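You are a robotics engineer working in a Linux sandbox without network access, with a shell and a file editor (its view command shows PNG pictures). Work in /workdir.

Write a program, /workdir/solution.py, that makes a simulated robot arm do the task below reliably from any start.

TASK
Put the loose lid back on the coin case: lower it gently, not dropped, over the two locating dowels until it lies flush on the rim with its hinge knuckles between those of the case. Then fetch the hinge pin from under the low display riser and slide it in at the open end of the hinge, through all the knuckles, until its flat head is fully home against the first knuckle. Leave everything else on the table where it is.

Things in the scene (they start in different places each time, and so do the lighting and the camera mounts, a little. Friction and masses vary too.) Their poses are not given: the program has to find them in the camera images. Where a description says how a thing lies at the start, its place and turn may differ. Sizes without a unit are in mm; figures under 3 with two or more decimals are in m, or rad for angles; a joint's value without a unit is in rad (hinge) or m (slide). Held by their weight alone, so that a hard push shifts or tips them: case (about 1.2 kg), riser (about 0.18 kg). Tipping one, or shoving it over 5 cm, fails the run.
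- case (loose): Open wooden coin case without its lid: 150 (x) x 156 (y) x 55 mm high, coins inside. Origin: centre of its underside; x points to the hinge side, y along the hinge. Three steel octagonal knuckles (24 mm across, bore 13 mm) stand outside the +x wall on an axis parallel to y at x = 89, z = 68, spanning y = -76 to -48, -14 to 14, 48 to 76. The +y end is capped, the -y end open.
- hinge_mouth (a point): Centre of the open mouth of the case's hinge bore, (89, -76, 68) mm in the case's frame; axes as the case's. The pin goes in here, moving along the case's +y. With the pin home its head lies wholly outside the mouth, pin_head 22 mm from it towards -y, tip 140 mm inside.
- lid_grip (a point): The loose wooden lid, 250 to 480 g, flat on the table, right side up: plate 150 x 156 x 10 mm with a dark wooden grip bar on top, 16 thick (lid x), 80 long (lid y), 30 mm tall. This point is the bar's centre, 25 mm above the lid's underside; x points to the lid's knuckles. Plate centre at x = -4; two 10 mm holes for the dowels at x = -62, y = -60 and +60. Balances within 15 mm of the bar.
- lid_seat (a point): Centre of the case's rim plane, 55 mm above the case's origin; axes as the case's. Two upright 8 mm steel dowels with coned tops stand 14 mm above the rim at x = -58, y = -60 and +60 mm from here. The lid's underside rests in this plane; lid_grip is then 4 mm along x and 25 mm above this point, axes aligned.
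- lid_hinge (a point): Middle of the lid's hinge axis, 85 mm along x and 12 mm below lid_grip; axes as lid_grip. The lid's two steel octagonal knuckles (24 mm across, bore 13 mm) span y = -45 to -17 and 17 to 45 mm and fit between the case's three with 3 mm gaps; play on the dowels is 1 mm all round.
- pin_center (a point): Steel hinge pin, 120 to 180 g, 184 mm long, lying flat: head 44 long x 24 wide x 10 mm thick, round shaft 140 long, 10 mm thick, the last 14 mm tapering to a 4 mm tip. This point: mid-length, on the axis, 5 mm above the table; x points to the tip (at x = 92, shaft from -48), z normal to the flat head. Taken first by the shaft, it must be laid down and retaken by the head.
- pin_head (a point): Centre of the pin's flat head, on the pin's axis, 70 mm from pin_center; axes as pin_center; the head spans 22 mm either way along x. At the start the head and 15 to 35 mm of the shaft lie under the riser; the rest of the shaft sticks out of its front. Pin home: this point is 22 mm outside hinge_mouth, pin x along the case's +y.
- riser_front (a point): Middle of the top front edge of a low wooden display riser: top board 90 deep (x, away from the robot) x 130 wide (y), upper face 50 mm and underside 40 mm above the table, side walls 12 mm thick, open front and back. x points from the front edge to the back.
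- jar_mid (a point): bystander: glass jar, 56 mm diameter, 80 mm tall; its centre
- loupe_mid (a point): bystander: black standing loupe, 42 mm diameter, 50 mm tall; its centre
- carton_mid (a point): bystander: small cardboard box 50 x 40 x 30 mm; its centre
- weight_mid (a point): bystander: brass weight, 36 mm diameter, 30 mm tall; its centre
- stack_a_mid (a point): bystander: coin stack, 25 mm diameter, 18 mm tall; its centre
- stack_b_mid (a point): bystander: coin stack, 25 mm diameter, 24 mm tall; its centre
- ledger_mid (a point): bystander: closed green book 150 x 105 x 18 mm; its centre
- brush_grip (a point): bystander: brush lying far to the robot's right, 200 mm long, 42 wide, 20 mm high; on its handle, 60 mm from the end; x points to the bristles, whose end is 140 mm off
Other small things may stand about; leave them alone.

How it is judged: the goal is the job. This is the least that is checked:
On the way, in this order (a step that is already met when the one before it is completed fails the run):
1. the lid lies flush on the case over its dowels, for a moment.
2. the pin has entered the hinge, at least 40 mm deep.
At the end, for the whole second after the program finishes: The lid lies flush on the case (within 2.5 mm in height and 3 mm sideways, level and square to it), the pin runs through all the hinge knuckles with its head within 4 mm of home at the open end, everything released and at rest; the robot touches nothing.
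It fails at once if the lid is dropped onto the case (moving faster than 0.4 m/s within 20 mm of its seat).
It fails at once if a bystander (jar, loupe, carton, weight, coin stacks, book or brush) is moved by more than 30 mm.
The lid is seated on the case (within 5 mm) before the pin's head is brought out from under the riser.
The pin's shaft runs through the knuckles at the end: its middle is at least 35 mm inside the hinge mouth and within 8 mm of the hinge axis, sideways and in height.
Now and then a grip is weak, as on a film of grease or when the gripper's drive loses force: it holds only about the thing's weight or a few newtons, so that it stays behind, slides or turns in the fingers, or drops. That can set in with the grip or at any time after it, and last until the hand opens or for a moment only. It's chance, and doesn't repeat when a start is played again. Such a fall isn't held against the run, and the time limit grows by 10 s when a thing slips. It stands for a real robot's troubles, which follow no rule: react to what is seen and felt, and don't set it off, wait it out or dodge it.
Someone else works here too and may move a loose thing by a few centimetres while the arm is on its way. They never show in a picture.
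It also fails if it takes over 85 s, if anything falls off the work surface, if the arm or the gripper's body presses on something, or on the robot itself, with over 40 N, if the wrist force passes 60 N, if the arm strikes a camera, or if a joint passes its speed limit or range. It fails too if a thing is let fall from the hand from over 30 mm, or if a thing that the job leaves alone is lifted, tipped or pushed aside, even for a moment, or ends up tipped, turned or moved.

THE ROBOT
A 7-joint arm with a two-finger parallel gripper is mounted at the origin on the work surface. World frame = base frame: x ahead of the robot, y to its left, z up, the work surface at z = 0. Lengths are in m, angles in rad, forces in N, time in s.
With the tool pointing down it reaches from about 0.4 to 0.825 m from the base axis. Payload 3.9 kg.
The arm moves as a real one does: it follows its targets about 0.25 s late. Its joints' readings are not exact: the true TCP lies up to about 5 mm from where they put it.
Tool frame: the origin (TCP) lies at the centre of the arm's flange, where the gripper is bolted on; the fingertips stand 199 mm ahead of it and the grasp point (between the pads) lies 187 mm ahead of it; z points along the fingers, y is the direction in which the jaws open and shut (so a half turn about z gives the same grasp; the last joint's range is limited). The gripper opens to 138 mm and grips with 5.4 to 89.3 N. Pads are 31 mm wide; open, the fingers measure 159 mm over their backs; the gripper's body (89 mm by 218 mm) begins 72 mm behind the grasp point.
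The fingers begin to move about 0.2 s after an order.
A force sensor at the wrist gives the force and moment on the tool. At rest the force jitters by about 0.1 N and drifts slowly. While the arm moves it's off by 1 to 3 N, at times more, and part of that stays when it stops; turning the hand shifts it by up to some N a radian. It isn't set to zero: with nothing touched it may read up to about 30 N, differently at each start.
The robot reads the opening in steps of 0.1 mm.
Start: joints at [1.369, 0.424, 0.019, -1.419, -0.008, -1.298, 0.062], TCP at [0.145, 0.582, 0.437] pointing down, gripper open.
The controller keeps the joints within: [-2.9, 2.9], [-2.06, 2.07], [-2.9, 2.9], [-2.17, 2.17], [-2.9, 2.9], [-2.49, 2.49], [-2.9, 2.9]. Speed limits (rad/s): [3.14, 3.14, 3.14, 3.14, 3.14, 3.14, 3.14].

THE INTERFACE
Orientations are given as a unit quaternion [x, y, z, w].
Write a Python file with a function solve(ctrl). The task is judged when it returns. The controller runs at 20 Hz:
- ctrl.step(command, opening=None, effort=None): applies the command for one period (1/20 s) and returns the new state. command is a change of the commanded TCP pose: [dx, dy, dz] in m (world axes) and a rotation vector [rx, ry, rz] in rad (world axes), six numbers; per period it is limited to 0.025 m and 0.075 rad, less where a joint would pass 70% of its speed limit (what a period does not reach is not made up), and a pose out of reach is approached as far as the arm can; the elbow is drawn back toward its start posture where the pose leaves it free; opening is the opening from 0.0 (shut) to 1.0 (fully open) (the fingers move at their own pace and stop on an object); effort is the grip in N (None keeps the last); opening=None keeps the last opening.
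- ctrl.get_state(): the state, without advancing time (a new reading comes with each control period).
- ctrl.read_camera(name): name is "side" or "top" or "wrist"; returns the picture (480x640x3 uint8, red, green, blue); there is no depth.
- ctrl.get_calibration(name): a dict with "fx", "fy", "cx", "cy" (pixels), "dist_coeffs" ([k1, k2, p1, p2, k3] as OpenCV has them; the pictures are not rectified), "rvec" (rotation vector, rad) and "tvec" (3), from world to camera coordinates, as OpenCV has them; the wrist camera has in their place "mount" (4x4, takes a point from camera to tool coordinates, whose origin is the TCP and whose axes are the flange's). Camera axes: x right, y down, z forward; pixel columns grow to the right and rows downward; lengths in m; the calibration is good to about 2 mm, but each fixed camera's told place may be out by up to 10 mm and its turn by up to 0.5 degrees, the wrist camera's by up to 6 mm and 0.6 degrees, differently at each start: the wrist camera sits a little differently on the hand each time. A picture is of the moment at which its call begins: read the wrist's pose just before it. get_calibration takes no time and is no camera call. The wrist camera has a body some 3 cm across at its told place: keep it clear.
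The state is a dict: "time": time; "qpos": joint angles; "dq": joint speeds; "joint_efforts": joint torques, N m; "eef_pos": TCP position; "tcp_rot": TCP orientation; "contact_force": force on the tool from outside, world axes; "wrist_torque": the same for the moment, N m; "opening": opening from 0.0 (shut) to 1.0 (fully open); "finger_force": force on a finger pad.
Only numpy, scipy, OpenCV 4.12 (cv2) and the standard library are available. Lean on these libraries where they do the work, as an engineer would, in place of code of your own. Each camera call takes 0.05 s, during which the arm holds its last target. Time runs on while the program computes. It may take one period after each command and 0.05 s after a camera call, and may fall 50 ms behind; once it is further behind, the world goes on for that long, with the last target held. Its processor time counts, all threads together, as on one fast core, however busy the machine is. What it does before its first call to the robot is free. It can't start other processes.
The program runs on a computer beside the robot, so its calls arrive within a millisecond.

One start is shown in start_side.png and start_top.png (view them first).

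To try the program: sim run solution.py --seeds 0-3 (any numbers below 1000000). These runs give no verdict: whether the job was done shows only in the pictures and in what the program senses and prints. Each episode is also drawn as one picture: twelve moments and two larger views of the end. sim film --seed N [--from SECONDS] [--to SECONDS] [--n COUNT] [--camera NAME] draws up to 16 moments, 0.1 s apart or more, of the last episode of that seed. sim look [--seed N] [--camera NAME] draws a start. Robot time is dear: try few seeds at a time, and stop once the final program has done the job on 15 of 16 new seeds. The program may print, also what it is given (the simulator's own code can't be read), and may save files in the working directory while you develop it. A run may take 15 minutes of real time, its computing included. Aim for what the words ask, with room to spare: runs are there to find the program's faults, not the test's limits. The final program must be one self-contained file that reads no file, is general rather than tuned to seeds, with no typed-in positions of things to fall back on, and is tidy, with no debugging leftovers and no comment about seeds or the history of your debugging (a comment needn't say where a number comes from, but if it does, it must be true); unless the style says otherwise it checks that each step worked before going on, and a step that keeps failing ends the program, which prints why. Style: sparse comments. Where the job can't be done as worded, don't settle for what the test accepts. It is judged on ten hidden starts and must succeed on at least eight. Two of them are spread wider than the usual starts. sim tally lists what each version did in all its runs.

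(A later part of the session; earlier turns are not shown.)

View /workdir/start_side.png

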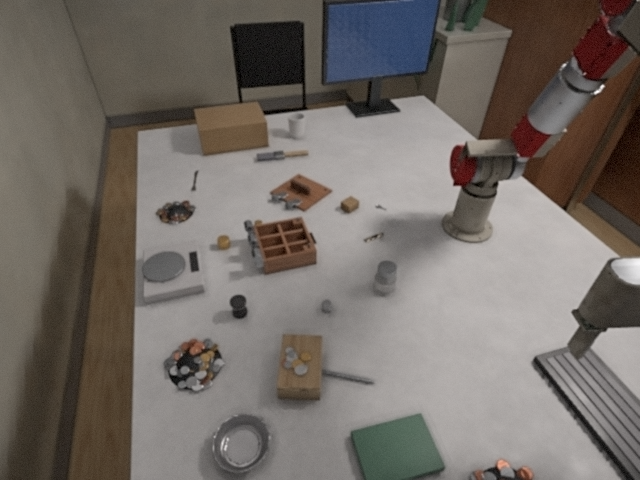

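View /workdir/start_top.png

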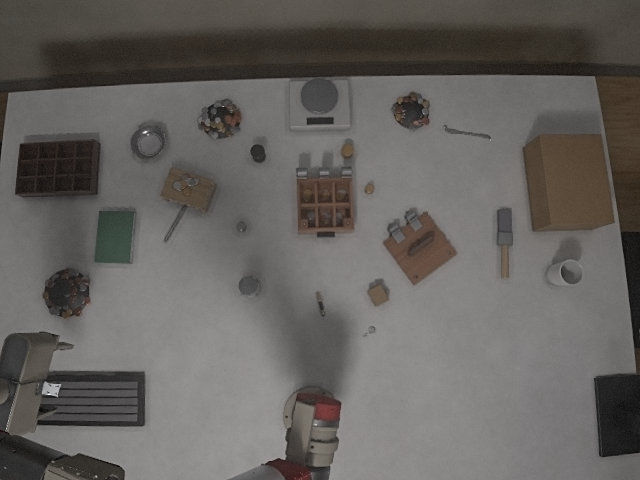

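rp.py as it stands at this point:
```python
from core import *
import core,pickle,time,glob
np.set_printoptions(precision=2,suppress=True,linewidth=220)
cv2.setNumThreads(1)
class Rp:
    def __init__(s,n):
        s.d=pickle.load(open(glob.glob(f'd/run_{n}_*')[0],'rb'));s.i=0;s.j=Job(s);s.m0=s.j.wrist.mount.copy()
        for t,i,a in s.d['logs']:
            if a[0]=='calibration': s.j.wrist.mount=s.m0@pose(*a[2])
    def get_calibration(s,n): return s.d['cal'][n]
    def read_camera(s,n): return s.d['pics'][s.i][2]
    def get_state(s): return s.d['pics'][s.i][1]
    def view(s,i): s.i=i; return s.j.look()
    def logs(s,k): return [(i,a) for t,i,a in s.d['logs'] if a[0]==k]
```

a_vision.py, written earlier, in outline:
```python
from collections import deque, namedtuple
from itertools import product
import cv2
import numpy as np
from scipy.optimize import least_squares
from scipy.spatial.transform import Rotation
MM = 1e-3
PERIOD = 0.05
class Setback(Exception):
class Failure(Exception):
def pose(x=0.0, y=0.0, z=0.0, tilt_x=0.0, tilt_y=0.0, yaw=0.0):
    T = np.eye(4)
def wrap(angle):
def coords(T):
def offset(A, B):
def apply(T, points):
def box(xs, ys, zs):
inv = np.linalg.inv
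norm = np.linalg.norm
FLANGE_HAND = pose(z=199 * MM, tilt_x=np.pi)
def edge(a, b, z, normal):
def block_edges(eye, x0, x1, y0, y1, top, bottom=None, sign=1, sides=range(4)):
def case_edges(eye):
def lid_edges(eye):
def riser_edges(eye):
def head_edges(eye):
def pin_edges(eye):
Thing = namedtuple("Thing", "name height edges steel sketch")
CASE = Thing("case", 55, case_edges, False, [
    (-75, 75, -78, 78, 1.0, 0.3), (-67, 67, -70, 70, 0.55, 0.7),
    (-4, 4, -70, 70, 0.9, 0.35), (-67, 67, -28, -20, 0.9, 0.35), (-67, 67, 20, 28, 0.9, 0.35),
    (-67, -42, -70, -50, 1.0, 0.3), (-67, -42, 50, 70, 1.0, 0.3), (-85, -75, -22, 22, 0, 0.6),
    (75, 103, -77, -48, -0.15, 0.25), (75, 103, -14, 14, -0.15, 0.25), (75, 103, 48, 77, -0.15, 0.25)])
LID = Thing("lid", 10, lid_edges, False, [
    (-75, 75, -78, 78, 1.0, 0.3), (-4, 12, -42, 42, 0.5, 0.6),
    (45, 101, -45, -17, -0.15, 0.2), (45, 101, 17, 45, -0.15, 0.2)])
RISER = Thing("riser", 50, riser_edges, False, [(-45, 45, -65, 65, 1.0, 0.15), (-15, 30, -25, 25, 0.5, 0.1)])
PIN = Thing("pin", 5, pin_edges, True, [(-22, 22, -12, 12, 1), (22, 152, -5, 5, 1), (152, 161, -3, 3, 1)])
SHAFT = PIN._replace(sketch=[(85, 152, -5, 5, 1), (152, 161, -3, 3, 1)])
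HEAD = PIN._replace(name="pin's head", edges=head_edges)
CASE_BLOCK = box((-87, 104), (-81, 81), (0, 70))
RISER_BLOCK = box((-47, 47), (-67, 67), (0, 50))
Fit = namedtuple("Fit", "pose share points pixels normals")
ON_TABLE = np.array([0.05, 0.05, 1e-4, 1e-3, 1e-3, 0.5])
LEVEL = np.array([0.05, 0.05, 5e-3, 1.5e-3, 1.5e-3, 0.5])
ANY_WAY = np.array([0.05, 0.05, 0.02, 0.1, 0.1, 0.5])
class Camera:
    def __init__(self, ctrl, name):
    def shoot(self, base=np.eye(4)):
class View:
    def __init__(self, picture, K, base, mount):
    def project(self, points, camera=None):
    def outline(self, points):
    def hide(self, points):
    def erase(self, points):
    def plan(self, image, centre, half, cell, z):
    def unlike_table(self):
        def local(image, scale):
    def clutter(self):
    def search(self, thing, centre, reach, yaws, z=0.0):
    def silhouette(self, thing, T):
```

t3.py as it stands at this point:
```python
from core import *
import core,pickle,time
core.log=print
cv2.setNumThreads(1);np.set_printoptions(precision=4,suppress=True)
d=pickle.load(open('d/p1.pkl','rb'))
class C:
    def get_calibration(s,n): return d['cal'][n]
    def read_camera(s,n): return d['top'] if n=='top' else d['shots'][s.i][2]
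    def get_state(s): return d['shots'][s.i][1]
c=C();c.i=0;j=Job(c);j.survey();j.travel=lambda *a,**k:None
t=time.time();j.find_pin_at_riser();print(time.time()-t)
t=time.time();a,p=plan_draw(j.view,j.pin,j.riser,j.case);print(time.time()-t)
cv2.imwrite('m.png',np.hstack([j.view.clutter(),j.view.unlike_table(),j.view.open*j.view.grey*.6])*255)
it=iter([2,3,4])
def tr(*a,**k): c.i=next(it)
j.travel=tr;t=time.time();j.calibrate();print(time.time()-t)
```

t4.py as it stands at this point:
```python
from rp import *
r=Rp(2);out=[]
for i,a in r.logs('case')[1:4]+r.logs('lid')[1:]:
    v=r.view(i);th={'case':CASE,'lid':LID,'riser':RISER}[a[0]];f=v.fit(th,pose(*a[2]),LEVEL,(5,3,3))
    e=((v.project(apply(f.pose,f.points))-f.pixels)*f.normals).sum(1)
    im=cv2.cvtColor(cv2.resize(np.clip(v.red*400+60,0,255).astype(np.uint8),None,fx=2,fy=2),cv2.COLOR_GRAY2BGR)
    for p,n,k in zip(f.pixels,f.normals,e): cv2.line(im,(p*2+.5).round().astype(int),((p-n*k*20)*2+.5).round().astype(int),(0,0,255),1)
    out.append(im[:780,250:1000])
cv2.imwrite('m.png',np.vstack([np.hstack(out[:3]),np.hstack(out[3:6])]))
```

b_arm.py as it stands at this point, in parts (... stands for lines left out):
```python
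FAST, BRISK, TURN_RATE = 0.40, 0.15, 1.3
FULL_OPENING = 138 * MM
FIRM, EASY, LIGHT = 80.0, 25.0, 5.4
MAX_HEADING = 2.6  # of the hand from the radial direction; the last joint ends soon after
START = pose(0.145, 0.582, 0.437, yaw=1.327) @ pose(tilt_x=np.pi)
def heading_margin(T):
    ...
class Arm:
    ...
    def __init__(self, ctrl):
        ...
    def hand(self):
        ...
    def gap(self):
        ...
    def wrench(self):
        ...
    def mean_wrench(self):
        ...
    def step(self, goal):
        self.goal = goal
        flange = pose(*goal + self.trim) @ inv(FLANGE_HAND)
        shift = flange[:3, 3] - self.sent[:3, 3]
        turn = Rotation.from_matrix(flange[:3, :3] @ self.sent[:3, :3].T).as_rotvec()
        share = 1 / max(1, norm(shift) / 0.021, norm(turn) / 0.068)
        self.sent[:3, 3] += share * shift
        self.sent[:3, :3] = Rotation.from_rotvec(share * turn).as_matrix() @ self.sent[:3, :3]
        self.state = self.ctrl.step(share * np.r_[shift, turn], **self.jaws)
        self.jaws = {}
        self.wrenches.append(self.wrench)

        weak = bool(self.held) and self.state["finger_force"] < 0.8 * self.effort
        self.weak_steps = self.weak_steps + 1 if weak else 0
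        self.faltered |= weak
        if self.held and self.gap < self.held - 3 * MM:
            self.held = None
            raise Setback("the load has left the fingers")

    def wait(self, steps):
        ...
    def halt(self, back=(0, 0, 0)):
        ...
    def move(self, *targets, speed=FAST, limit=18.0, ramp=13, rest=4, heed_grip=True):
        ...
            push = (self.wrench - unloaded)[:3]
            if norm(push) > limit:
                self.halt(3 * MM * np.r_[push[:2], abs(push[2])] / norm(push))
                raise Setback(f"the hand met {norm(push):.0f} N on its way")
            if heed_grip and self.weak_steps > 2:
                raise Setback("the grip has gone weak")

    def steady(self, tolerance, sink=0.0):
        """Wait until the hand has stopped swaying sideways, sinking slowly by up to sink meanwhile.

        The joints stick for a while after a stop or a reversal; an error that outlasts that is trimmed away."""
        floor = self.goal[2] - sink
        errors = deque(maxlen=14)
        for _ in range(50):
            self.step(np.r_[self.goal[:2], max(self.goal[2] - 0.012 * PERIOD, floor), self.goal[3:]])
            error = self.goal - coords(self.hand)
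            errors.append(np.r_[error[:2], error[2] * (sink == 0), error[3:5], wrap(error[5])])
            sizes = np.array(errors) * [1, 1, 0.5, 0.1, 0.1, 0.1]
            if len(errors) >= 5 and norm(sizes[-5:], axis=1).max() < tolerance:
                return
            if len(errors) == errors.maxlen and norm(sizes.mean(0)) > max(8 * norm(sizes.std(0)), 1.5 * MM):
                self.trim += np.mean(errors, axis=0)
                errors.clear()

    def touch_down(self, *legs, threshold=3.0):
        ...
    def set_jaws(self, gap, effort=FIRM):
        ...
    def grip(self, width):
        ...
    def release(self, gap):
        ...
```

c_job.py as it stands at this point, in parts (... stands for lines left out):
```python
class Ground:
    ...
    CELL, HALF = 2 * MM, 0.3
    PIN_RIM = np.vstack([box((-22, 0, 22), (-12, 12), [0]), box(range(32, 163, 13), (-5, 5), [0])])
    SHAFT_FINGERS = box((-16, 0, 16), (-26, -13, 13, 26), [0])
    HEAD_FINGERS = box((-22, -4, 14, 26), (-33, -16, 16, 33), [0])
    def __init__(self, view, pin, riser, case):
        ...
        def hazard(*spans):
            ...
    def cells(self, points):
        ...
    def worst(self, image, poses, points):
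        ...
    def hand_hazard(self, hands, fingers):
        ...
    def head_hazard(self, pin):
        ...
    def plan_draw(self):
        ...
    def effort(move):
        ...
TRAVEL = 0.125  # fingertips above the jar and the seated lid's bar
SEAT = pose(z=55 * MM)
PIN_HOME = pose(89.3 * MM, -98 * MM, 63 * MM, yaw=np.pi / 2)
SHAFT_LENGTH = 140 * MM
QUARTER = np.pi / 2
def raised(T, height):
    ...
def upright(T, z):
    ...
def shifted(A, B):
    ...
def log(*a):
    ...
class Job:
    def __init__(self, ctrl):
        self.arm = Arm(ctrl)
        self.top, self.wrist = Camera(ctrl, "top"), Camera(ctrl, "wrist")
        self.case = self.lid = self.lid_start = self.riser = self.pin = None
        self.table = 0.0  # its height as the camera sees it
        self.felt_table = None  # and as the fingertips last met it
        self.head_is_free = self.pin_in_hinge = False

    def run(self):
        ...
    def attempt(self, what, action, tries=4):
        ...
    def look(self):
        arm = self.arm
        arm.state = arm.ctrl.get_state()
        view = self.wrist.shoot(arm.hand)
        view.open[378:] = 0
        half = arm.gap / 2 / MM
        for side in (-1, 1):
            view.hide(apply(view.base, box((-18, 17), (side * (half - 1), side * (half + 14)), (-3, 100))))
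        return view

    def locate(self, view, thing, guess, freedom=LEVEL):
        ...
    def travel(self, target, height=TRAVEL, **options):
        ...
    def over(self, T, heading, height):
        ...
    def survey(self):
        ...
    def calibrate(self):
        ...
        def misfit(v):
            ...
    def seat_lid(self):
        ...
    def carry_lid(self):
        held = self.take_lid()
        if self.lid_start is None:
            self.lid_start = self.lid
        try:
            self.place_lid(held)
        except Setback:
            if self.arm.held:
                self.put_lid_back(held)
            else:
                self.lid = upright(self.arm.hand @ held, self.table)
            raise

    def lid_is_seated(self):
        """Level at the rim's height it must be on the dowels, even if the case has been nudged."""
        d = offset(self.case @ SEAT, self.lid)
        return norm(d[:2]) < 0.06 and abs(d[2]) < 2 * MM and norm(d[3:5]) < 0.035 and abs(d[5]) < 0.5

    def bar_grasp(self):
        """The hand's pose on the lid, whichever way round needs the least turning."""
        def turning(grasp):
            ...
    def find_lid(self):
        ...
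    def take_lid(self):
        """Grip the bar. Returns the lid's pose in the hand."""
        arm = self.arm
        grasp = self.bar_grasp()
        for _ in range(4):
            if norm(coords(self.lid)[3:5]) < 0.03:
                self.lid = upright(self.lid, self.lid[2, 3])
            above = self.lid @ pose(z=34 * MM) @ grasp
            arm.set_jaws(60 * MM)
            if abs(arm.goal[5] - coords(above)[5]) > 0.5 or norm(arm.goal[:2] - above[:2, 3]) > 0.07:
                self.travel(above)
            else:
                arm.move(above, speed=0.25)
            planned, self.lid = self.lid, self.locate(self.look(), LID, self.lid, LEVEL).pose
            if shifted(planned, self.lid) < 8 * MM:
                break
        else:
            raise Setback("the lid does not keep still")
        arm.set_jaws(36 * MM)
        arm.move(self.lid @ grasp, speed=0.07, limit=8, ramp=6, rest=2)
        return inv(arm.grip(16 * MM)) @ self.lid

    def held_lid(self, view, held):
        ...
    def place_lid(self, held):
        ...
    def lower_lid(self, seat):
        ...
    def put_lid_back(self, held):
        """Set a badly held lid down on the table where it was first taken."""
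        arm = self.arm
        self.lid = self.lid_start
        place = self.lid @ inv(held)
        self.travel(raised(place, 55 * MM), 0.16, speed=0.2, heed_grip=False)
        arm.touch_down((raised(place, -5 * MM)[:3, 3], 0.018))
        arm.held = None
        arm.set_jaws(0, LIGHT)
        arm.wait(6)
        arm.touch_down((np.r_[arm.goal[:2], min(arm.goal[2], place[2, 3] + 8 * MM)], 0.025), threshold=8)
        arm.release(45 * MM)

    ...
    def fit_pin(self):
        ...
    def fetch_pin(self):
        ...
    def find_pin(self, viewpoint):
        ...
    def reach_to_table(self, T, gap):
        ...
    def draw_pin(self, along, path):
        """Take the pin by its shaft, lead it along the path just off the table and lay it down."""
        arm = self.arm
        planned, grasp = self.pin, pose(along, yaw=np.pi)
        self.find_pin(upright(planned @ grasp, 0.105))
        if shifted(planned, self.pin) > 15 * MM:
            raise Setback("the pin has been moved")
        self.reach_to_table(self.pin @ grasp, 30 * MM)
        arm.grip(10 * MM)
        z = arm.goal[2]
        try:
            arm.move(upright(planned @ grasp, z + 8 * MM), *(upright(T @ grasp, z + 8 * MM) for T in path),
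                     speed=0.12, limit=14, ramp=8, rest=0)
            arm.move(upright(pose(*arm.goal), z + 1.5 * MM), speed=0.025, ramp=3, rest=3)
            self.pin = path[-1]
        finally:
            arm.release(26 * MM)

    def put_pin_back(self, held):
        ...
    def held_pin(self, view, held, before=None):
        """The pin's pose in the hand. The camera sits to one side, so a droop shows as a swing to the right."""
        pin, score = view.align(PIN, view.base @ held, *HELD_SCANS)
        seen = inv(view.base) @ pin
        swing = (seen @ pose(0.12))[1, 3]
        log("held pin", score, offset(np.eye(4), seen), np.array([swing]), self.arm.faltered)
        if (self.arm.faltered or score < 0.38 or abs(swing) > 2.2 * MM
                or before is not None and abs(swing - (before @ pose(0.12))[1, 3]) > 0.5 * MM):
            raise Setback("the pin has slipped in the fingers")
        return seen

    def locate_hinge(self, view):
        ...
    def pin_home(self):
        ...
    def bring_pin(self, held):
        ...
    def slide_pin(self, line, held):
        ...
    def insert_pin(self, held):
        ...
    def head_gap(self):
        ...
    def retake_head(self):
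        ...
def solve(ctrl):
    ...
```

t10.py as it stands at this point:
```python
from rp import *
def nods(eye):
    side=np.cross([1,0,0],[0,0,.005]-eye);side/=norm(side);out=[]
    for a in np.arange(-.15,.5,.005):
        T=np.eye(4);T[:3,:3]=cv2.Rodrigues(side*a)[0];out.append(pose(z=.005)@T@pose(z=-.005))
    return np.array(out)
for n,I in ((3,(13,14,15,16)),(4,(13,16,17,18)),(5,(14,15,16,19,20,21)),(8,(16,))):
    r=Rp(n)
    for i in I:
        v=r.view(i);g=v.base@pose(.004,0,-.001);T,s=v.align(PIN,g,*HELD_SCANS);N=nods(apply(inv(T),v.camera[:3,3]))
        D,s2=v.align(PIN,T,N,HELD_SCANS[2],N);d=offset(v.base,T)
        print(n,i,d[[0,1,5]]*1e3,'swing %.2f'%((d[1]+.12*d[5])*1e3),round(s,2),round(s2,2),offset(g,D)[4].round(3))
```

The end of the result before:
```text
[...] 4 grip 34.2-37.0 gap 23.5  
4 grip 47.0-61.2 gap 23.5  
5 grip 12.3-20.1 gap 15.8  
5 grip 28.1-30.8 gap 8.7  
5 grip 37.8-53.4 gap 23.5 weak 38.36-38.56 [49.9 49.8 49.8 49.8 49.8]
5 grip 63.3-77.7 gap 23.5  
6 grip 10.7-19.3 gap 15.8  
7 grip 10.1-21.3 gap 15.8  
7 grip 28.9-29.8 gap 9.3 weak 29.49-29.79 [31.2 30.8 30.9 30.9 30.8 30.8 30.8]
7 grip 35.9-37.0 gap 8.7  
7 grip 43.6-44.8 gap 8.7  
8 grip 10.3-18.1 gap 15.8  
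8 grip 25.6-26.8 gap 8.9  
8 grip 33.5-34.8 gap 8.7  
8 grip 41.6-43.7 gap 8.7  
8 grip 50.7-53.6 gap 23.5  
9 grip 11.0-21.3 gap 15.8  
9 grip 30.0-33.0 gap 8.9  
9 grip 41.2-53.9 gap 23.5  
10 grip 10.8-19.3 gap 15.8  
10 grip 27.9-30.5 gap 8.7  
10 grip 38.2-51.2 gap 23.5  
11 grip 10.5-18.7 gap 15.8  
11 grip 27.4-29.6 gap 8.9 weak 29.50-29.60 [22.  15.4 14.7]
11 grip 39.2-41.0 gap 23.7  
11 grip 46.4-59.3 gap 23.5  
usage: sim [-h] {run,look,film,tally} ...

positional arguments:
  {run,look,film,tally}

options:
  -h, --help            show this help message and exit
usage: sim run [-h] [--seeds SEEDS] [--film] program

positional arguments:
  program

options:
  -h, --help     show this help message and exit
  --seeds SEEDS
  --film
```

```bash
cd /workdir && cat > wk2.py <<'EOF'
import pickle,glob,sys,numpy as np
for a in sys.argv[1:]:
    n,t0,t1=a.split(':')
    d=pickle.load(open(glob.glob(f'd/run_{n}_*')[0],'rb'))
    print(a)
    for st,c,k in d['steps']:
        if float(t0)<=st['time']<=float(t1): print('%.2f f%.1f g%.1f z%.1f'%(st['time'],st['finger_force'],st['opening']*138,st['eef_pos'][2]*1e3-199),np.round(st['contact_force'],1),np.round(st['wrist_torque'],2),k or '')
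EOF
python3 wk2.py 11:39.1:41.1 5:38.0:39.2 3:33.1:33.7 7:29.2:29.9 11:29.3:29.8; python3 - <<'EOF'
from rp import *
r=Rp(4)
for t,i,a in r.d['logs']:
    if 33<t<48 and a[0]!='push': print(t,i,a)
EOF
```

```text
11:39.1:41.1
39.13 f4.3 g44.0 z0.6 [-14.8  -1.3   3.2] [0.19 0.59 0.05] 
39.18 f3.9 g44.0 z0.6 [-14.7  -1.4   2.6] [0.13 0.57 0.06] {'opening': 0.0, 'effort': 80.0}
39.23 f3.8 g44.0 z0.6 [-14.8  -1.4   2.3] [0.13 0.57 0.05] 
39.28 f3.4 g44.0 z0.6 [-14.2  -1.    1.4] [0.16 0.47 0.05] 
39.33 f3.3 g44.0 z0.6 [-14.   -1.1   1.2] [0.2  0.43 0.04] 
39.38 f3.6 g38.1 z0.6 [-13.   -0.2   1.9] [0.53 0.21 0.03] 
39.43 f1.2 g27.1 z0.6 [-13.3  -0.   -2. ] [0.35 0.25 0.03] 
39.48 f83.6 g23.5 z0.6 [-11.   -2.8  -0.9] [-0.19 -0.09 -0.08] 
39.53 f79.8 g23.5 z0.6 [-13.3  -0.5  -2.9] [0.24 0.28 0.01] 
39.58 f80.0 g23.5 z0.6 [-12.6   0.5  -3.9] [ 0.32  0.11 -0.01] 
39.63 f69.0 g23.7 z0.6 [-13.5  -0.1  -3.7] [0.12 0.42 0.05] 
39.68 f64.3 g23.7 z0.6 [-14.9  -1.7  -2.6] [-0.01  0.53  0.05] 
39.73 f63.2 g23.7 z0.7 [-14.5  -1.3  -5.4] [-0.05  0.47  0.05] 
39.78 f63.2 g23.7 z0.8 [-14.7  -1.1  -7.4] [-0.09  0.45  0.05] 
39.83 f63.4 g23.7 z1.2 [-15.   -1.1  -6.7] [-0.09  0.48  0.04] 
39.88 f63.5 g23.7 z1.8 [-14.7  -1.   -7.3] [-0.08  0.43  0.05] 
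39.93 f63.5 g23.7 z2.9 [-14.9  -0.7  -7.9] [-0.06  0.48  0.05] 
39.98 f63.5 g23.7 z5.1 [-14.8  -1.5  -6.8] [-0.13  0.51  0.06] 
40.03 f63.5 g23.7 z7.4 [-14.9  -1.3  -6.4] [-0.1   0.48  0.05] 
40.08 f63.5 g23.7 z9.2 [-14.6  -1.   -6.5] [-0.07  0.43  0.06] 
40.13 f63.5 g23.7 z10.4 [-14.4  -1.7  -6.9] [-0.09  0.45  0.06] 
40.18 f63.5 g23.7 z11.1 [-14.8  -1.5  -7.1] [-0.11  0.47  0.06] 
40.23 f63.5 g23.7 z11.6 [-14.1  -1.7  -7. ] [-0.11  0.46  0.05] 
40.28 f63.5 g23.7 z12.0 [-14.3  -2.   -6.6] [-0.11  0.44  0.06] 
40.33 f63.5 g23.7 z12.0 [-14.5  -1.9  -6.5] [-0.1   0.47  0.05] 
40.38 f63.5 g23.7 z12.0 [-14.8  -1.7  -6.7] [-0.12  0.5   0.05] 
40.43 f63.5 g23.7 z12.1 [-14.8  -2.   -6.7] [-0.13  0.53  0.06] 
40.48 f63.5 g23.7 z12.1 [-14.9  -2.1  -6.7] [-0.1   0.54  0.05] 
40.53 f63.5 g23.7 z12.1 [-14.6  -1.8  -6.4] [-0.08  0.56  0.05] 
40.58 f63.5 g23.7 z12.2 [-14.5  -1.9  -6.2] [-0.09  0.56  0.05] 
40.63 f63.5 g23.7 z12.2 [-14.3  -1.8  -6.2] [-0.1   0.55  0.07] 
40.68 f63.5 g23.7 z12.0 [-14.8  -2.2  -5.4] [-0.12  0.61  0.06] 
40.73 f63.5 g23.7 z11.0 [-14.   -1.7  -6.5] [-0.08  0.55  0.06] 
40.78 f63.5 g23.5 z9.6 [-14.5  -1.9  -6.1] [-0.1   0.58  0.07] 
40.83 f63.5 g23.5 z8.3 [-14.6  -2.1  -6.6] [-0.12  0.56  0.08] 
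40.88 f63.5 g23.5 z7.0 [-14.6  -1.9  -6.5] [-0.12  0.56  0.06] 
40.93 f63.5 g23.5 z6.0 [-14.4  -1.6  -6.4] [-0.11  0.56  0.07] 
40.98 f63.5 g23.5 z5.2 [-14.3  -1.5  -5.8] [-0.11  0.55  0.09] 
41.03 f63.5 g23.5 z4.5 [-14.4  -1.3  -5.9] [-0.1   0.51  0.06] {'opening': 0.3188405797101449, 'effort': 80.0}
41.08 f63.5 g23.5 z3.7 [-14.8  -1.4  -6.8] [-0.07  0.53  0.03] 
5:38.0:39.2
38.01 f4.3 g34.2 z0.6 [  2.4 -10.4   1.6] [-0.11  0.01  0.15] 
38.06 f67.0 g23.7 z0.6 [ 1.8 -7.9  0. ] [-0.06 -0.15  0.17] 
38.11 f81.5 g23.5 z0.6 [  3.9 -11.   -4.1] [-0.04 -0.42  0.11] 
38.16 f82.1 g23.5 z0.6 [  2.6 -10.4  -3.4] [ 0.04 -0.1   0.09] 
38.21 f81.6 g23.5 z0.6 [  3.1 -10.3  -4.1] [ 0.06 -0.19  0.09] 
38.26 f80.9 g23.5 z0.6 [  3.7 -10.3  -4.1] [ 0.06 -0.14  0.16] 
38.31 f52.8 g23.7 z0.7 [  2.7 -11.2  -4.7] [-0.03 -0.12  0.15] 
38.36 f49.9 g23.7 z0.7 [  3.2 -11.3  -6.5] [-0.07 -0.15  0.16] 
38.41 f49.8 g23.7 z0.9 [  2.6 -11.1  -7.7] [-0.12 -0.12  0.17] 
38.46 f49.8 g23.7 z1.4 [  2.5 -10.7  -7.7] [-0.12 -0.12  0.16] 
38.51 f49.8 g23.7 z2.8 [  2.9 -10.7  -9.5] [-0.06 -0.14  0.16] 
38.56 f49.8 g23.7 z6.9 [  3.  -10.5  -9.3] [-0.12 -0.09  0.16] 
38.61 f80.0 g23.5 z13.1 [  2.5 -11.7  -8.6] [-0.16 -0.14  0.16] 
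38.66 f80.0 g23.5 z19.6 [  2.2 -10.5  -6.8] [-0.12 -0.16  0.15] 
38.71 f80.0 g23.5 z25.3 [  2.1 -11.   -5.9] [-0.12 -0.17  0.16] 
38.76 f80.0 g23.5 z29.4 [  3.1 -11.   -5.6] [-0.07 -0.2   0.15] 
38.81 f80.0 g23.5 z31.9 [  3.1 -10.9  -6.3] [-0.12 -0.15  0.14] 
38.86 f80.0 g23.5 z33.1 [  2.2 -11.3  -7.6] [-0.13 -0.13  0.16] 
38.96 f80.0 g23.5 z34.3 [  2.4 -11.   -7.6] [-0.13 -0.13  0.16] 
39.01 f80.0 g23.5 z34.6 [  2.3 -10.9  -7.5] [-0.12 -0.14  0.16] 
39.06 f80.0 g23.5 z35.0 [  2.3 -10.9  -8.1] [-0.11 -0.16  0.15] 
39.11 f80.0 g23.5 z35.9 [  2.5 -10.6  -8.1] [-0.13 -0.14  0.15] 
39.16 f80.0 g23.5 z37.8 [  1.8 -10.6  -8.8] [-0.11 -0.15  0.15] 
3:33.1:33.7
33.12 f70.0 g23.5 z86.5 [  6.1  14.6 -25. ] [ 0.47 -0.43 -0.1 ] 
33.17 f70.0 g23.5 z97.8 [  7.4  13.5 -22.4] [ 0.46 -0.43 -0.1 ] 
33.23 f70.0 g23.5 z107.4 [  7.4  14.  -23.7] [ 0.46 -0.44 -0.09] 
33.27 f70.0 g23.5 z114.5 [  7.7  14.6 -22.4] [ 0.51 -0.46 -0.1 ] 
33.33 f17.0 g23.9 z119.1 [  6.5  13.6 -23. ] [ 0.53 -0.39 -0.1 ] 
33.38 f70.0 g23.4 z121.5 [  5.8  13.4 -23.4] [ 0.51 -0.43 -0.1 ] 
33.42 f70.0 g23.4 z122.7 [  5.5  13.4 -24.2] [ 0.48 -0.41 -0.11] 
33.48 f70.0 g23.4 z123.5 [  4.9  14.5 -24.5] [ 0.55 -0.36 -0.1 ] 
33.58 f70.0 g23.4 z125.2 [  5.9  13.4 -24.7] [ 0.45 -0.44 -0.11] 
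33.62 f70.0 g23.4 z125.9 [  6.1  14.2 -24.6] [ 0.48 -0.42 -0.12] 
33.67 f70.0 g23.4 z126.4 [  6.1  13.7 -24.2] [ 0.49 -0.45 -0.11] 
7:29.2:29.9
29.24 f84.4 g8.7 z0.6 [-16.8   1.4   0.9] [ 0.58  0.65 -0.16] 
29.29 f82.9 g8.7 z0.6 [-15.5   1.2   0.3] [ 0.41  0.38 -0.13] 
29.34 f82.8 g8.7 z0.6 [-15.2   1.9  -0.4] [ 0.56  0.29 -0.13] 
29.39 f62.6 g8.9 z0.6 [-15.1   1.1   0.8] [ 0.21  0.31 -0.15] 
29.44 f34.5 g9.3 z0.6 [-16.6   0.1   1.7] [ 0.13  0.49 -0.14] 
29.49 f31.2 g9.3 z0.6 [-16.    0.2  -0.3] [ 0.16  0.41 -0.13] 
29.54 f30.8 g9.3 z0.6 [-15.7  -0.1  -0.8] [ 0.12  0.34 -0.13] 
29.59 f30.9 g9.3 z0.6 [-16.   -0.5  -1. ] [ 0.08  0.34 -0.15] 
29.64 f30.9 g9.3 z0.6 [-16.   -0.6  -1.5] [ 0.02  0.36 -0.17] 
29.69 f30.8 g9.3 z0.6 [-15.7  -0.6  -1.8] [ 0.04  0.32 -0.16] 
29.74 f30.8 g9.3 z0.6 [-15.9  -0.6  -2.1] [ 0.08  0.3  -0.16] 
29.79 f30.8 g9.3 z0.6 [-15.7  -0.6  -2.1] [ 0.07  0.31 -0.16] 
29.84 f30.5 g9.3 z0.6 [-15.8  -0.7  -2.9] [ 0.07  0.33 -0.17] {'opening': 0.18840579710144928, 'effort': 80.0}
29.89 f30.7 g9.3 z0.6 [-16.4  -0.9  -3.5] [ 0.02  0.47 -0.15] 
11:29.3:29.8
29.30 f79.8 g8.9 z7.6 [-16.   -1.6  -6. ] [ 0.04  0.52 -0.07] 
29.35 f79.8 g8.9 z8.0 [-17.1  -1.1  -7.2] [-0.01  0.58 -0.09] 
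29.40 f79.8 g8.9 z8.4 [-15.8  -0.3  -6.9] [ 0.01  0.55 -0.09] 
29.45 f79.8 g8.9 z8.9 [-15.6   0.4  -6.5] [ 0.03  0.54 -0.08] 
29.50 f22.0 g9.4 z9.4 [-16.1  -0.5  -7.6] [-0.04  0.41 -0.07] 
29.55 f15.4 g9.6 z9.7 [-15.6  -0.6  -6.1] [ 0.01  0.41 -0.04] 
29.60 f14.7 g9.6 z9.7 [-15.9   0.2  -6.1] [ 0.01  0.41 -0.05] 
29.65 f14.7 g9.6 z9.3 [-15.6   0.1  -6.3] [ 0.02  0.4  -0.06] {'opening': 0.18840579710144928, 'effort': 80.0}
29.70 f14.6 g9.6 z8.7 [-15.5   0.   -6.2] [ 0.02  0.41 -0.05] 
29.75 f14.6 g9.6 z8.3 [-15.8  -0.2  -6.5] [ 0.04  0.41 -0.04] 
29.80 f14.6 g9.6 z8.1 [-15.4  -0.1  -6.2] [ 0.03  0.41 -0.04] 
34.1333 12 ('table', np.float64(0.0007259186439858567), np.float64(0.0008717801228631157), array([ 0.01,  0.  ,  0.  ,  0.  , -0.  ,  0.01]))
35.2333 13 ('droop', np.float64(0.3953488372093023), np.float64(-0.05589414895271638))
41.4333 14 ('pin', 0.9045969535760544, np.float64(0.9620253164556962), array([ 0.55,  0.32,  0.  , -0.  , -0.  ,  1.9 ]), array([-0.01,  0.  , -0.  ,  0.  ,  0.  ,  0.01]))
44.8833 15 ('pin', 0.8898939442521733, np.float64(0.7777777777777778), array([0.56, 0.32, 0.  , 0.  , 0.  , 1.92]), array([-0.  , -0.  ,  0.  ,  0.  , -0.  ,  0.01]))
46.9833 15 ('table', np.float64(0.0007559021086618045), np.float64(0.0008717801228631157), array([-0.,  0.,  0.,  0.,  0., -0.]))
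```

```bash
cd /workdir && cat t2.py; python3 - <<'EOF'
import pickle,glob,numpy as np
for n in (9,10,11,4,5):
    d=pickle.load(open(glob.glob(f'd/run_{n}_*')[0],'rb'))
    S=[s for s,c,k in d['steps']]
    q=np.array([s['qpos'] for s in S]); p=np.array([s['eef_pos'] for s in S]); r=np.hypot(p[:,0],p[:,1])
    f=np.array([s['finger_force'] for s in S])
    print(n,'r %.3f %.3f'%(r.min(),r.max()),'qmin',q.min(0).round(2),'qmax',q.max(0).round(2))
    g=f[(f>55)]
    print('  force pct',np.percentile(g,[0,0.5,1,2,5,50,99]).round(1))
EOF
```

```text
from a_vision import *
import pickle,glob,time,sys
cv2.setNumThreads(1)
d=pickle.load(open('d/p1.pkl','rb'))
class C:
    def get_calibration(s,n): return d['cal'][n]
    def read_camera(s,n): return s.im
c=C();cam=Camera(c,'top');out=[]
fs=[1,2,3,4]+list(range(7,83))
for s,f in enumerate(fs):
    c.im=cv2.imread(f'pics/look_{f}.png')[...,::-1].copy();t=time.time();v=cam.shoot()
    im=cv2.remap(c.im,*cam.maps,1)[...,::-1].copy();row=[];Ts=[]
    for th,yaws in ((LID,np.radians(np.arange(0,360,12))),(CASE,np.radians(np.arange(-60,61,12))),(RISER,np.radians(np.arange(-60,61,12)))):
        T,sc=v.search(th,np.array([.57,0]),(.25,.55),yaws);ft=v.fit(th,T,spans=(5,3));T=ft.pose;k=coords(T);Ts.append(T)
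        v.hide(apply(T,box((-78,78),(-80,80),(0,th.height))))
        row.append('%s %.2f %.2f %4.0f %4.0f %4.0f'%(th.name,sc,ft.share,k[0]*1e3,k[1]*1e3,np.degrees(k[5])))
        p=v.project(apply(T,box((0,100),(0,),(th.height,)))).astype(int);cv2.arrowedLine(im,p[0],p[1],{CASE.name:(0,0,255),LID.name:(0,255,0),RISER.name:(255,0,0)}[th.name],2)
    g=Ts[2]@pose(-.075);bar=np.array([apply(inv(g),apply(Ts[1],box((4,),(y,),(0,))))[0,:2] for y in (-40,40)]);b=bar[np.argmin(abs(bar[:,1]))]
    print(s,' | '.join(row),round(time.time()-t,2),'r %.0f'%(norm(g[:2,3])*1e3),(b*1e3).round());out.append(im[120:330,120:500])
cv2.imwrite('m.png',np.vstack([np.hstack(out[i:i+5]) for i in range(0,40,5)]))
cv2.imwrite('m2.png',np.vstack([np.hstack(out[i:i+5]) for i in range(40,80,5)]))
9 r 0.453 0.697 qmin [-0.57  0.19 -0.41 -1.95 -0.17 -1.3  -2.33] qmax [ 1.37  0.79  0.38 -1.24  0.2  -0.66  1.13]
  force pct [79.7 79.7 79.7 79.7 79.7 80.  83.3]
10 r 0.349 0.701 qmin [-0.5   0.01 -0.63 -2.09 -0.08 -1.29 -2.34] qmax [ 1.37  0.8   0.25 -1.23  0.19 -0.59  1.08]
  force pct [79.7 79.7 79.7 79.7 79.7 79.7 80.8]
11 r 0.468 0.707 qmin [-0.28  0.22 -0.41 -1.96 -0.12 -1.29 -2.41] qmax [ 1.37  0.77  0.32 -1.26  0.24 -0.66  1.94]
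  force pct [63.2 63.5 63.5 63.5 63.5 79.7 82.2]
4 r 0.419 0.685 qmin [-0.53  0.13 -0.47 -1.86 -0.27 -1.44 -1.88] qmax [ 1.37  0.77  0.45 -1.09  0.24 -0.82  1.93]
  force pct [65.  79.9 79.9 79.9 79.9 80.  80.7]
5 r 0.485 0.738 qmin [-0.74  0.24 -0.44 -1.88 -0.17 -1.34 -2.27] qmax [ 1.37  0.82  0.36 -1.11  0.2  -0.69  1.73]
  force pct [61.3 80.  80.  80.  80.  80.  81.3]
```

```bash
cd /workdir && cat > t3.py <<'EOF'
from a_vision import *
import pickle,glob,time,sys
cv2.setNumThreads(1)
d=pickle.load(open('d/p1.pkl','rb'))
class C:
    def get_calibration(s,n): return d['cal'][n]
    def read_camera(s,n): return s.im
c=C();cam=Camera(c,'top');R=[]
for s,f in enumerate([1,2,3,4]+list(range(7,83))):
    c.im=cv2.imread(f'pics/look_{f}.png')[...,::-1].copy();view=cam.shoot();row=[];Ts=[]
    for thing, turn in ((LID, 180), (CASE, 60), (RISER, 60)):
        T, _ = view.search(thing, np.array([0.58, 0]), (0.27, 0.58), np.radians(np.arange(-turn, turn + 1, 12)))
        fit = view.fit(thing, T, spans=(5, 3)); Ts.append(fit.pose)
        view.erase(apply(fit.pose, box((-80, 80), (-82, 82), (0, thing.height))))
        k=coords(fit.pose); row+=[fit.share,k[0],k[1],wrap(k[5]),norm(k[:2])]
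    L,Cs,Ri=Ts
    row+=[norm((Cs@pose(.089,-.265))[:2,3]),norm((Cs@pose(.089,-.098))[:2,3]),norm((Ri@pose(-.075))[:2,3]),norm((Ri@pose(-.118))[:2,3])]
    R.append(row)
R=np.array(R);np.set_printoptions(precision=3,suppress=True,linewidth=200)
print(R.min(0));print(R.max(0)); np.save('R.npy',R)
print(np.argsort(R[:,-1])[:6],np.sort(R[:,-1])[:6]); print(np.argsort(-R[:,-4])[:6],-np.sort(-R[:,-4])[:6]); print(np.argsort(-R[:,4])[:6],-np.sort(-R[:,4])[:6]);print(np.argsort(R[:,9])[:6],np.sort(R[:,9])[:6])
EOF
python3 t3.py; python3 - <<'EOF'
import pickle,glob,numpy as np
from scipy.optimize import least_squares
S=[]
for n in (9,10,11,4,5):
    d=pickle.load(open(glob.glob(f'd/run_{n}_*')[0],'rb')); S+=[s for s,c,k in d['steps']]
q=np.array([s['qpos'] for s in S]); p=np.array([s['eef_pos'] for s in S]); r=np.hypot(p[:,0],p[:,1]); h=p[:,2]-.199
f=lambda v,q4:np.sqrt(v[0]**2+v[1]**2+2*v[0]*v[1]*np.cos(q4+v[3]))
res=least_squares(lambda v:np.hypot(r,h+v[2])-f(v,q[:,3]),[.42,.4,0,0]);v=res.x;print(v,res.fun.std())
for hh in (0,.06,.125,.16,.2,.25): print(hh,[round(float(np.sqrt(f(v,a)**2-(hh+v[2])**2)),3) for a in (-2.17,-.5,-.2)])
i=r.argmin();print(r[i],h[i],S[i]['time'])
EOF
```

```text
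[ 0.919  0.405 -0.482 -3.142  0.475  0.975  0.417 -0.131 -0.28   0.423  0.973  0.47  -0.433 -0.671  0.528  0.525  0.499  0.462  0.426]
[1.    0.678 0.423 2.946 0.744 1.    0.662 0.112 0.221 0.664 1.    0.691 0.432 0.645 0.75  0.799 0.742 0.698 0.67 ]
[58 50 79  2 41 74] [0.426 0.47  0.473 0.481 0.483 0.486]
[14 25 45 73 22 48] [0.799 0.798 0.79  0.788 0.776 0.774]
[ 3 55 23 24 14 49] [0.744 0.73  0.721 0.712 0.708 0.706]
[52  6 21 59 29 49] [0.423 0.43  0.43  0.435 0.437 0.437]
[0.45231576 0.45225518 0.13690106 0.04966889] 0.009436242840020344
0 [0.42, 0.871, 0.892]
0.06 [0.396, 0.859, 0.88]
0.125 [0.356, 0.842, 0.863]
0.16 [0.328, 0.83, 0.852]
0.2 [0.286, 0.815, 0.837]
0.25 [0.214, 0.792, 0.815]
0.3485850505275784 0.22026643722637257 2.3
```

```bash
cd /workdir && python3 - <<'EOF'
import re
def sub(f,a,b):
    s=open(f).read(); assert s.count(a)==1,(f,a,s.count(a)); open(f,'w').write(s.replace(a,b))
sub('b_arm.py','< 0.8 * self.effort','< 0.9 * self.effort')
sub('b_arm.py','''    def steady(self, tolerance''','''    def catch_up(self):
        """Let the hand reach its goal; if it does not, the goal was out of reach and is given up."""
        for _ in range(8):
            if norm(self.goal[:3] - self.hand[:3, 3]) < 8 * MM:
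                return
            self.wait(1)
        reached = coords(self.hand)
        self.trim += wrap(self.goal - reached)
        self.goal = reached

    def steady(self, tolerance''')
sub('c_job.py','''        arm = self.arm
        arm.state = arm.ctrl.get_state()
''','''        arm = self.arm
        arm.catch_up()
        arm.state = arm.ctrl.get_state()
''')
sub('c_job.py','''        """Level at the rim's height it must be on the dowels, even if the case has been nudged."""
        d = offset(self.case @ SEAT, self.lid)
        return norm(d[:2]) < 0.06 and abs(d[2]) < 2 * MM and norm(d[3:5]) < 0.035 and abs(d[5]) < 0.5
''','''        """Level at the rim's height it must be on the dowels, even if the case has been nudged."""
        d = offset(self.case @ SEAT, self.lid)
        on_brackets = d[4] < -0.007
        return (norm(d[:2]) < 0.06 and abs(d[5]) < 0.5
                and abs(d[2]) < 2 * MM and norm(d[3:5]) < 0.03 and not on_brackets)
''')
sub('c_job.py','''        self.travel(raised(place, 55 * MM), 0.16, speed=0.2, heed_grip=False)
        arm.touch_down((raised(place, -5 * MM)[:3, 3], 0.018))
''','''        if norm(arm.goal[:2] - place[:2, 3]) > 0.015:
            self.travel(raised(place, 55 * MM), 0.16, speed=0.2, heed_grip=False)
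        else:
            arm.move(upright(place, min(arm.goal[2], place[2, 3] + 55 * MM)), speed=0.2, ramp=5, heed_grip=False)
        arm.touch_down((raised(place, -5 * MM)[:3, 3], 0.02))
''')
sub('c_job.py','''            if self.arm.held:
                self.put_lid_back(held)
            else:
                self.lid = upright(self.arm.hand @ held, self.table)
            raise
''','''            try:
                if self.arm.held:
                    self.put_lid_back(held)
            finally:
                self.lid = upright(self.arm.hand @ held, self.table)
            raise
''')
sub('c_job.py','''        self.lid = self.lid_start
        place = self.lid @ inv(held)
''','''        place = self.lid_start @ inv(held)
''')
sub('c_job.py','''            arm.move(upright(planned @ grasp, z + 8 * MM), *(upright(T @ grasp, z + 8 * MM) for T in path),
                     speed=0.12, limit=14, ramp=8, rest=0)
            arm.move(upright(pose(*arm.goal), z + 1.5 * MM), speed=0.025, ramp=3, rest=3)
            self.pin = path[-1]
        finally:
            arm.release(26 * MM)
''','''            arm.move(*(upright(T @ grasp, z + 8 * MM) for T in (planned, *path)),
                     speed=0.12, limit=14, ramp=8, rest=0)
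        finally:
            self.pin = upright(pose(*arm.goal) @ inv(grasp), self.table)
            arm.move(upright(pose(*arm.goal), z + 1.5 * MM), speed=0.025, ramp=3, rest=3, heed_grip=False)
            arm.release(26 * MM)
''')
sub('c_job.py','''        if (self.arm.faltered or score < 0.38 or abs(swing) > 2.2 * MM
                or before is not None and abs(swing - (before @ pose(0.12))[1, 3]) > 0.5 * MM):
            raise Setback("the pin has slipped in the fingers")
        return seen
''','''        if self.arm.faltered or score < 0.33 or abs(swing) > 3.5 * MM:
            raise Setback("the pin has slipped in the fingers")
        return seen
''')
EOF
python3 - <<'EOF'
from rp import *
for n in (3,4,5,9,10,11):
    r=Rp(n)
    print(n,[(round(t,1),i,a[0]) for t,i,a in r.d['logs'] if a[0] in('droop','held pin')], len(r.d['pics']))
    for i,(name,st,im) in enumerate(r.d['pics']):
        if name=='wrist' and 22<st['opening']*138<25:
            v=r.view(i); held=pose(2*MM,0,-0.6*MM)
            t=time.time()
            pin,score=v.align(PIN,v.base@held,sways(5.2*MM,.4*MM),*HELD_SCANS[1:]); seen=inv(v.base)@pin
            print('  ',i,'t %.1f z %.0f'%(st['time'],v.base[2,3]*1e3),'score %.2f'%score,offset(np.eye(4),seen)[[0,1,5]]*1e3,'swing %.2f'%((seen@pose(.12))[1,3]*1e3),round(time.time()-t,3))
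print(coords(r.j.wrist.mount),r.j.wrist.mount)
EOF
```

```text
3 [(38.0, 16, 'held pin')] 19
   13 t 32.4 z 2 score 0.49 [ 7.   -0.23  0.99] swing -0.11 0.041
   14 t 33.5 z 124 score 0.65 [ 8.8  -0.15 -8.4 ] swing -1.15 0.038
   15 t 35.3 z 150 score 0.66 [ 9.4  -0.58 -4.94] swing -1.17 0.038
   16 t 38.0 z 68 score 0.60 [ 9.4  -0.23 -7.41] swing -1.12 0.035
   17 t 44.7 z 65 score 0.51 [  9.39   0.03 -15.31] swing -1.80 0.035
4 [(35.2, 13, 'droop'), (48.1, 16, 'droop'), (50.6, 17, 'droop'), (53.1, 18, 'droop')] 22
   13 t 35.2 z 34 score 0.56 [7.2  0.59 3.95] swing 1.06 0.032
   16 t 48.1 z 33 score 0.53 [8.   0.75 0.99] swing 0.87 0.032
   17 t 50.6 z 156 score 0.69 [7.8  0.8  0.99] swing 0.92 0.037
   18 t 53.1 z 62 score 0.66 [7.8  0.28 4.94] swing 0.88 0.04
   19 t 60.2 z 65 score 0.45 [ 7.6   1.2  -0.49] swing 1.14 0.034
   20 t 61.1 z 64 score 0.44 [ 7.8   0.55 11.36] swing 1.91 0.039
5 [(38.9, 14, 'droop'), (41.2, 15, 'droop'), (43.9, 16, 'droop'), (64.3, 19, 'droop'), (66.7, 20, 'droop'), (69.4, 21, 'droop')] 25
   14 t 38.9 z 33 score 0.54 [ 2.    0.4  -4.94] swing -0.19 0.037
   15 t 41.2 z 157 score 0.68 [ 4.8   0.47 -5.93] swing -0.24 0.038
   16 t 43.9 z 62 score 0.67 [ 5.    0.31 -4.44] swing -0.23 0.036
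   19 t 64.3 z 33 score 0.54 [2.2  0.4  4.94] swing 0.99 0.041
   20 t 66.7 z 157 score 0.69 [7.4  0.73 2.47] swing 1.03 0.034
   21 t 69.4 z 62 score 0.69 [7.4  0.51 3.95] swing 0.98 0.036
   22 t 76.6 z 65 score 0.40 [ 7.2   0.5  19.75] swing 2.87 0.039
   23 t 77.5 z 65 score 0.40 [ 6.99  0.38 23.21] swing 3.16 0.033
9 [(42.5, 12, 'held pin'), (45.2, 13, 'held pin'), (47.9, 14, 'held pin')] 17
   12 t 42.5 z 47 score 0.42 [ 0.    0.81 -8.89] swing -0.26 0.037
   13 t 45.2 z 157 score 0.73 [-0.4   0.49 -2.96] swing 0.13 0.035
   14 t 47.9 z 64 score 0.69 [-0.6   0.41 -1.98] swing 0.17 0.039
   15 t 53.8 z 64 score 0.38 [-0.6   1.62 -3.46] swing 1.20 0.035
10 [(39.5, 12, 'held pin'), (42.0, 13, 'held pin'), (44.5, 14, 'held pin')] 17
   12 t 39.5 z 47 score 0.60 [  1.8    0.24 -13.33] swing -1.36 0.045
   13 t 42.0 z 157 score 0.72 [  1.6    0.65 -16.79] swing -1.37 0.035
   14 t 44.5 z 64 score 0.59 [  1.4    0.65 -17.28] swing -1.43 0.041
   15 t 51.1 z 64 score 0.35 [  1.4    1.05 -14.81] swing -0.73 0.04
11 [(47.6, 14, 'held pin'), (50.0, 15, 'held pin'), (52.5, 16, 'held pin')] 19
   14 t 47.6 z 47 score 0.52 [ 3.    0.01 15.31] swing 1.85 0.032
   15 t 50.0 z 160 score 0.69 [ 3.    0.33 12.35] swing 1.81 0.034
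   16 t 52.5 z 64 score 0.67 [ 3.    0.17 14.32] swing 1.89 0.038
   17 t 59.2 z 64 score 0.43 [ 3.41  0.42 18.77] swing 2.67 0.033
[ 0.07 -0.02  0.18  0.02 -2.89 -1.55] [[-0.   -0.97 -0.25  0.07]
 [-1.    0.   -0.   -0.02]
 [ 0.    0.25 -0.97  0.18]
 [ 0.    0.    0.    1.  ]]
```

```bash
cd /workdir && cat > t4.py <<'EOF'
from rp import *
def tip_edges(eye):
    r=pin_edges(eye); return r[r[:,0]>0.138]
TIP=PIN._replace(edges=tip_edges)
droops=np.array([pose(tilt_y=a,yaw=b) for a in np.arange(-.06,.45,.005) for b in np.arange(-.01,.045,.002)])
out=[]
for n in (3,4,5,9,10,11):
    r=Rp(n)
    for i,(name,st,im) in enumerate(r.d['pics']):
        if name=='wrist' and 22<st['opening']*138<25:
            v=r.view(i); held=pose(4*MM,0,-0.6*MM)
            pin,score=v.align(PIN,v.base@held,*HELD_SCANS)
            t=time.time()
            tip,s2=v.align(TIP,pin,droops); dt=time.time()-t
            _,s0=v.align(TIP,pin,np.eye(4)[None])
            print(n,i,'t %.1f z %.0f'%(st['time'],v.base[2,3]*1e3),'score %.2f tip %.2f at0 %.2f'%(score,s2,s0),offset(pin,tip)[4:]*1e3,round(dt,3))
            p=v.project(apply(pin,np.array([[.155,0,.005]])))[0].astype(int)
            img=cv2.remap(im,*r.j.wrist.maps,1)[...,::-1]
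            c=cv2.resize(np.pad(img,((60,60),(0,0),(0,0)))[p[1]:p[1]+130,p[0]-30:p[0]+30],None,fx=2.5,fy=2.5).copy()
            q=v.project(apply(pin,np.array([[.162,0,.005]])))[0]; cv2.circle(c,(int((q[0]-p[0]+30)*2.5),int((q[1]-p[1]+60)*2.5)),2,(0,0,255),-1)
            cv2.putText(c,f'{n}:{i}',(2,14),0,.5,(0,255,255)); out.append(c)
while len(out)%11: out.append(out[0]*0)
cv2.imwrite('m.png',np.vstack([np.hstack(out[i:i+11]) for i in range(0,len(out),11)]))
EOF
python3 t4.py
```

View /workdir/m.png

```text
3 13 t 32.4 z 2 score 0.49 tip 0.00 at0 0.00 [-60. -10.] 0.02
Traceback (most recent call last):
  File "/workdir/t4.py", line 19, in <module>
    c=cv2.resize(np.pad(img,((60,60),(0,0),(0,0)))[p[1]:p[1]+130,p[0]-30:p[0]+30],None,fx=2.5,fy=2.5).copy()
      ~~~~~~~~~~^^^^^^^^^^^^^^^^^^^^^^^^^^^^^^^^^^^^^^^^^^^^^^^^^^^^^^^^^^^^^^^^^^^^^^^^^^^^^^^^^^^^^
cv2.error: OpenCV(4.12.0) /io/opencv/modules/imgproc/src/resize.cpp:4208: error: (-215:Assertion failed) !ssize.empty() in function 'resize'
```

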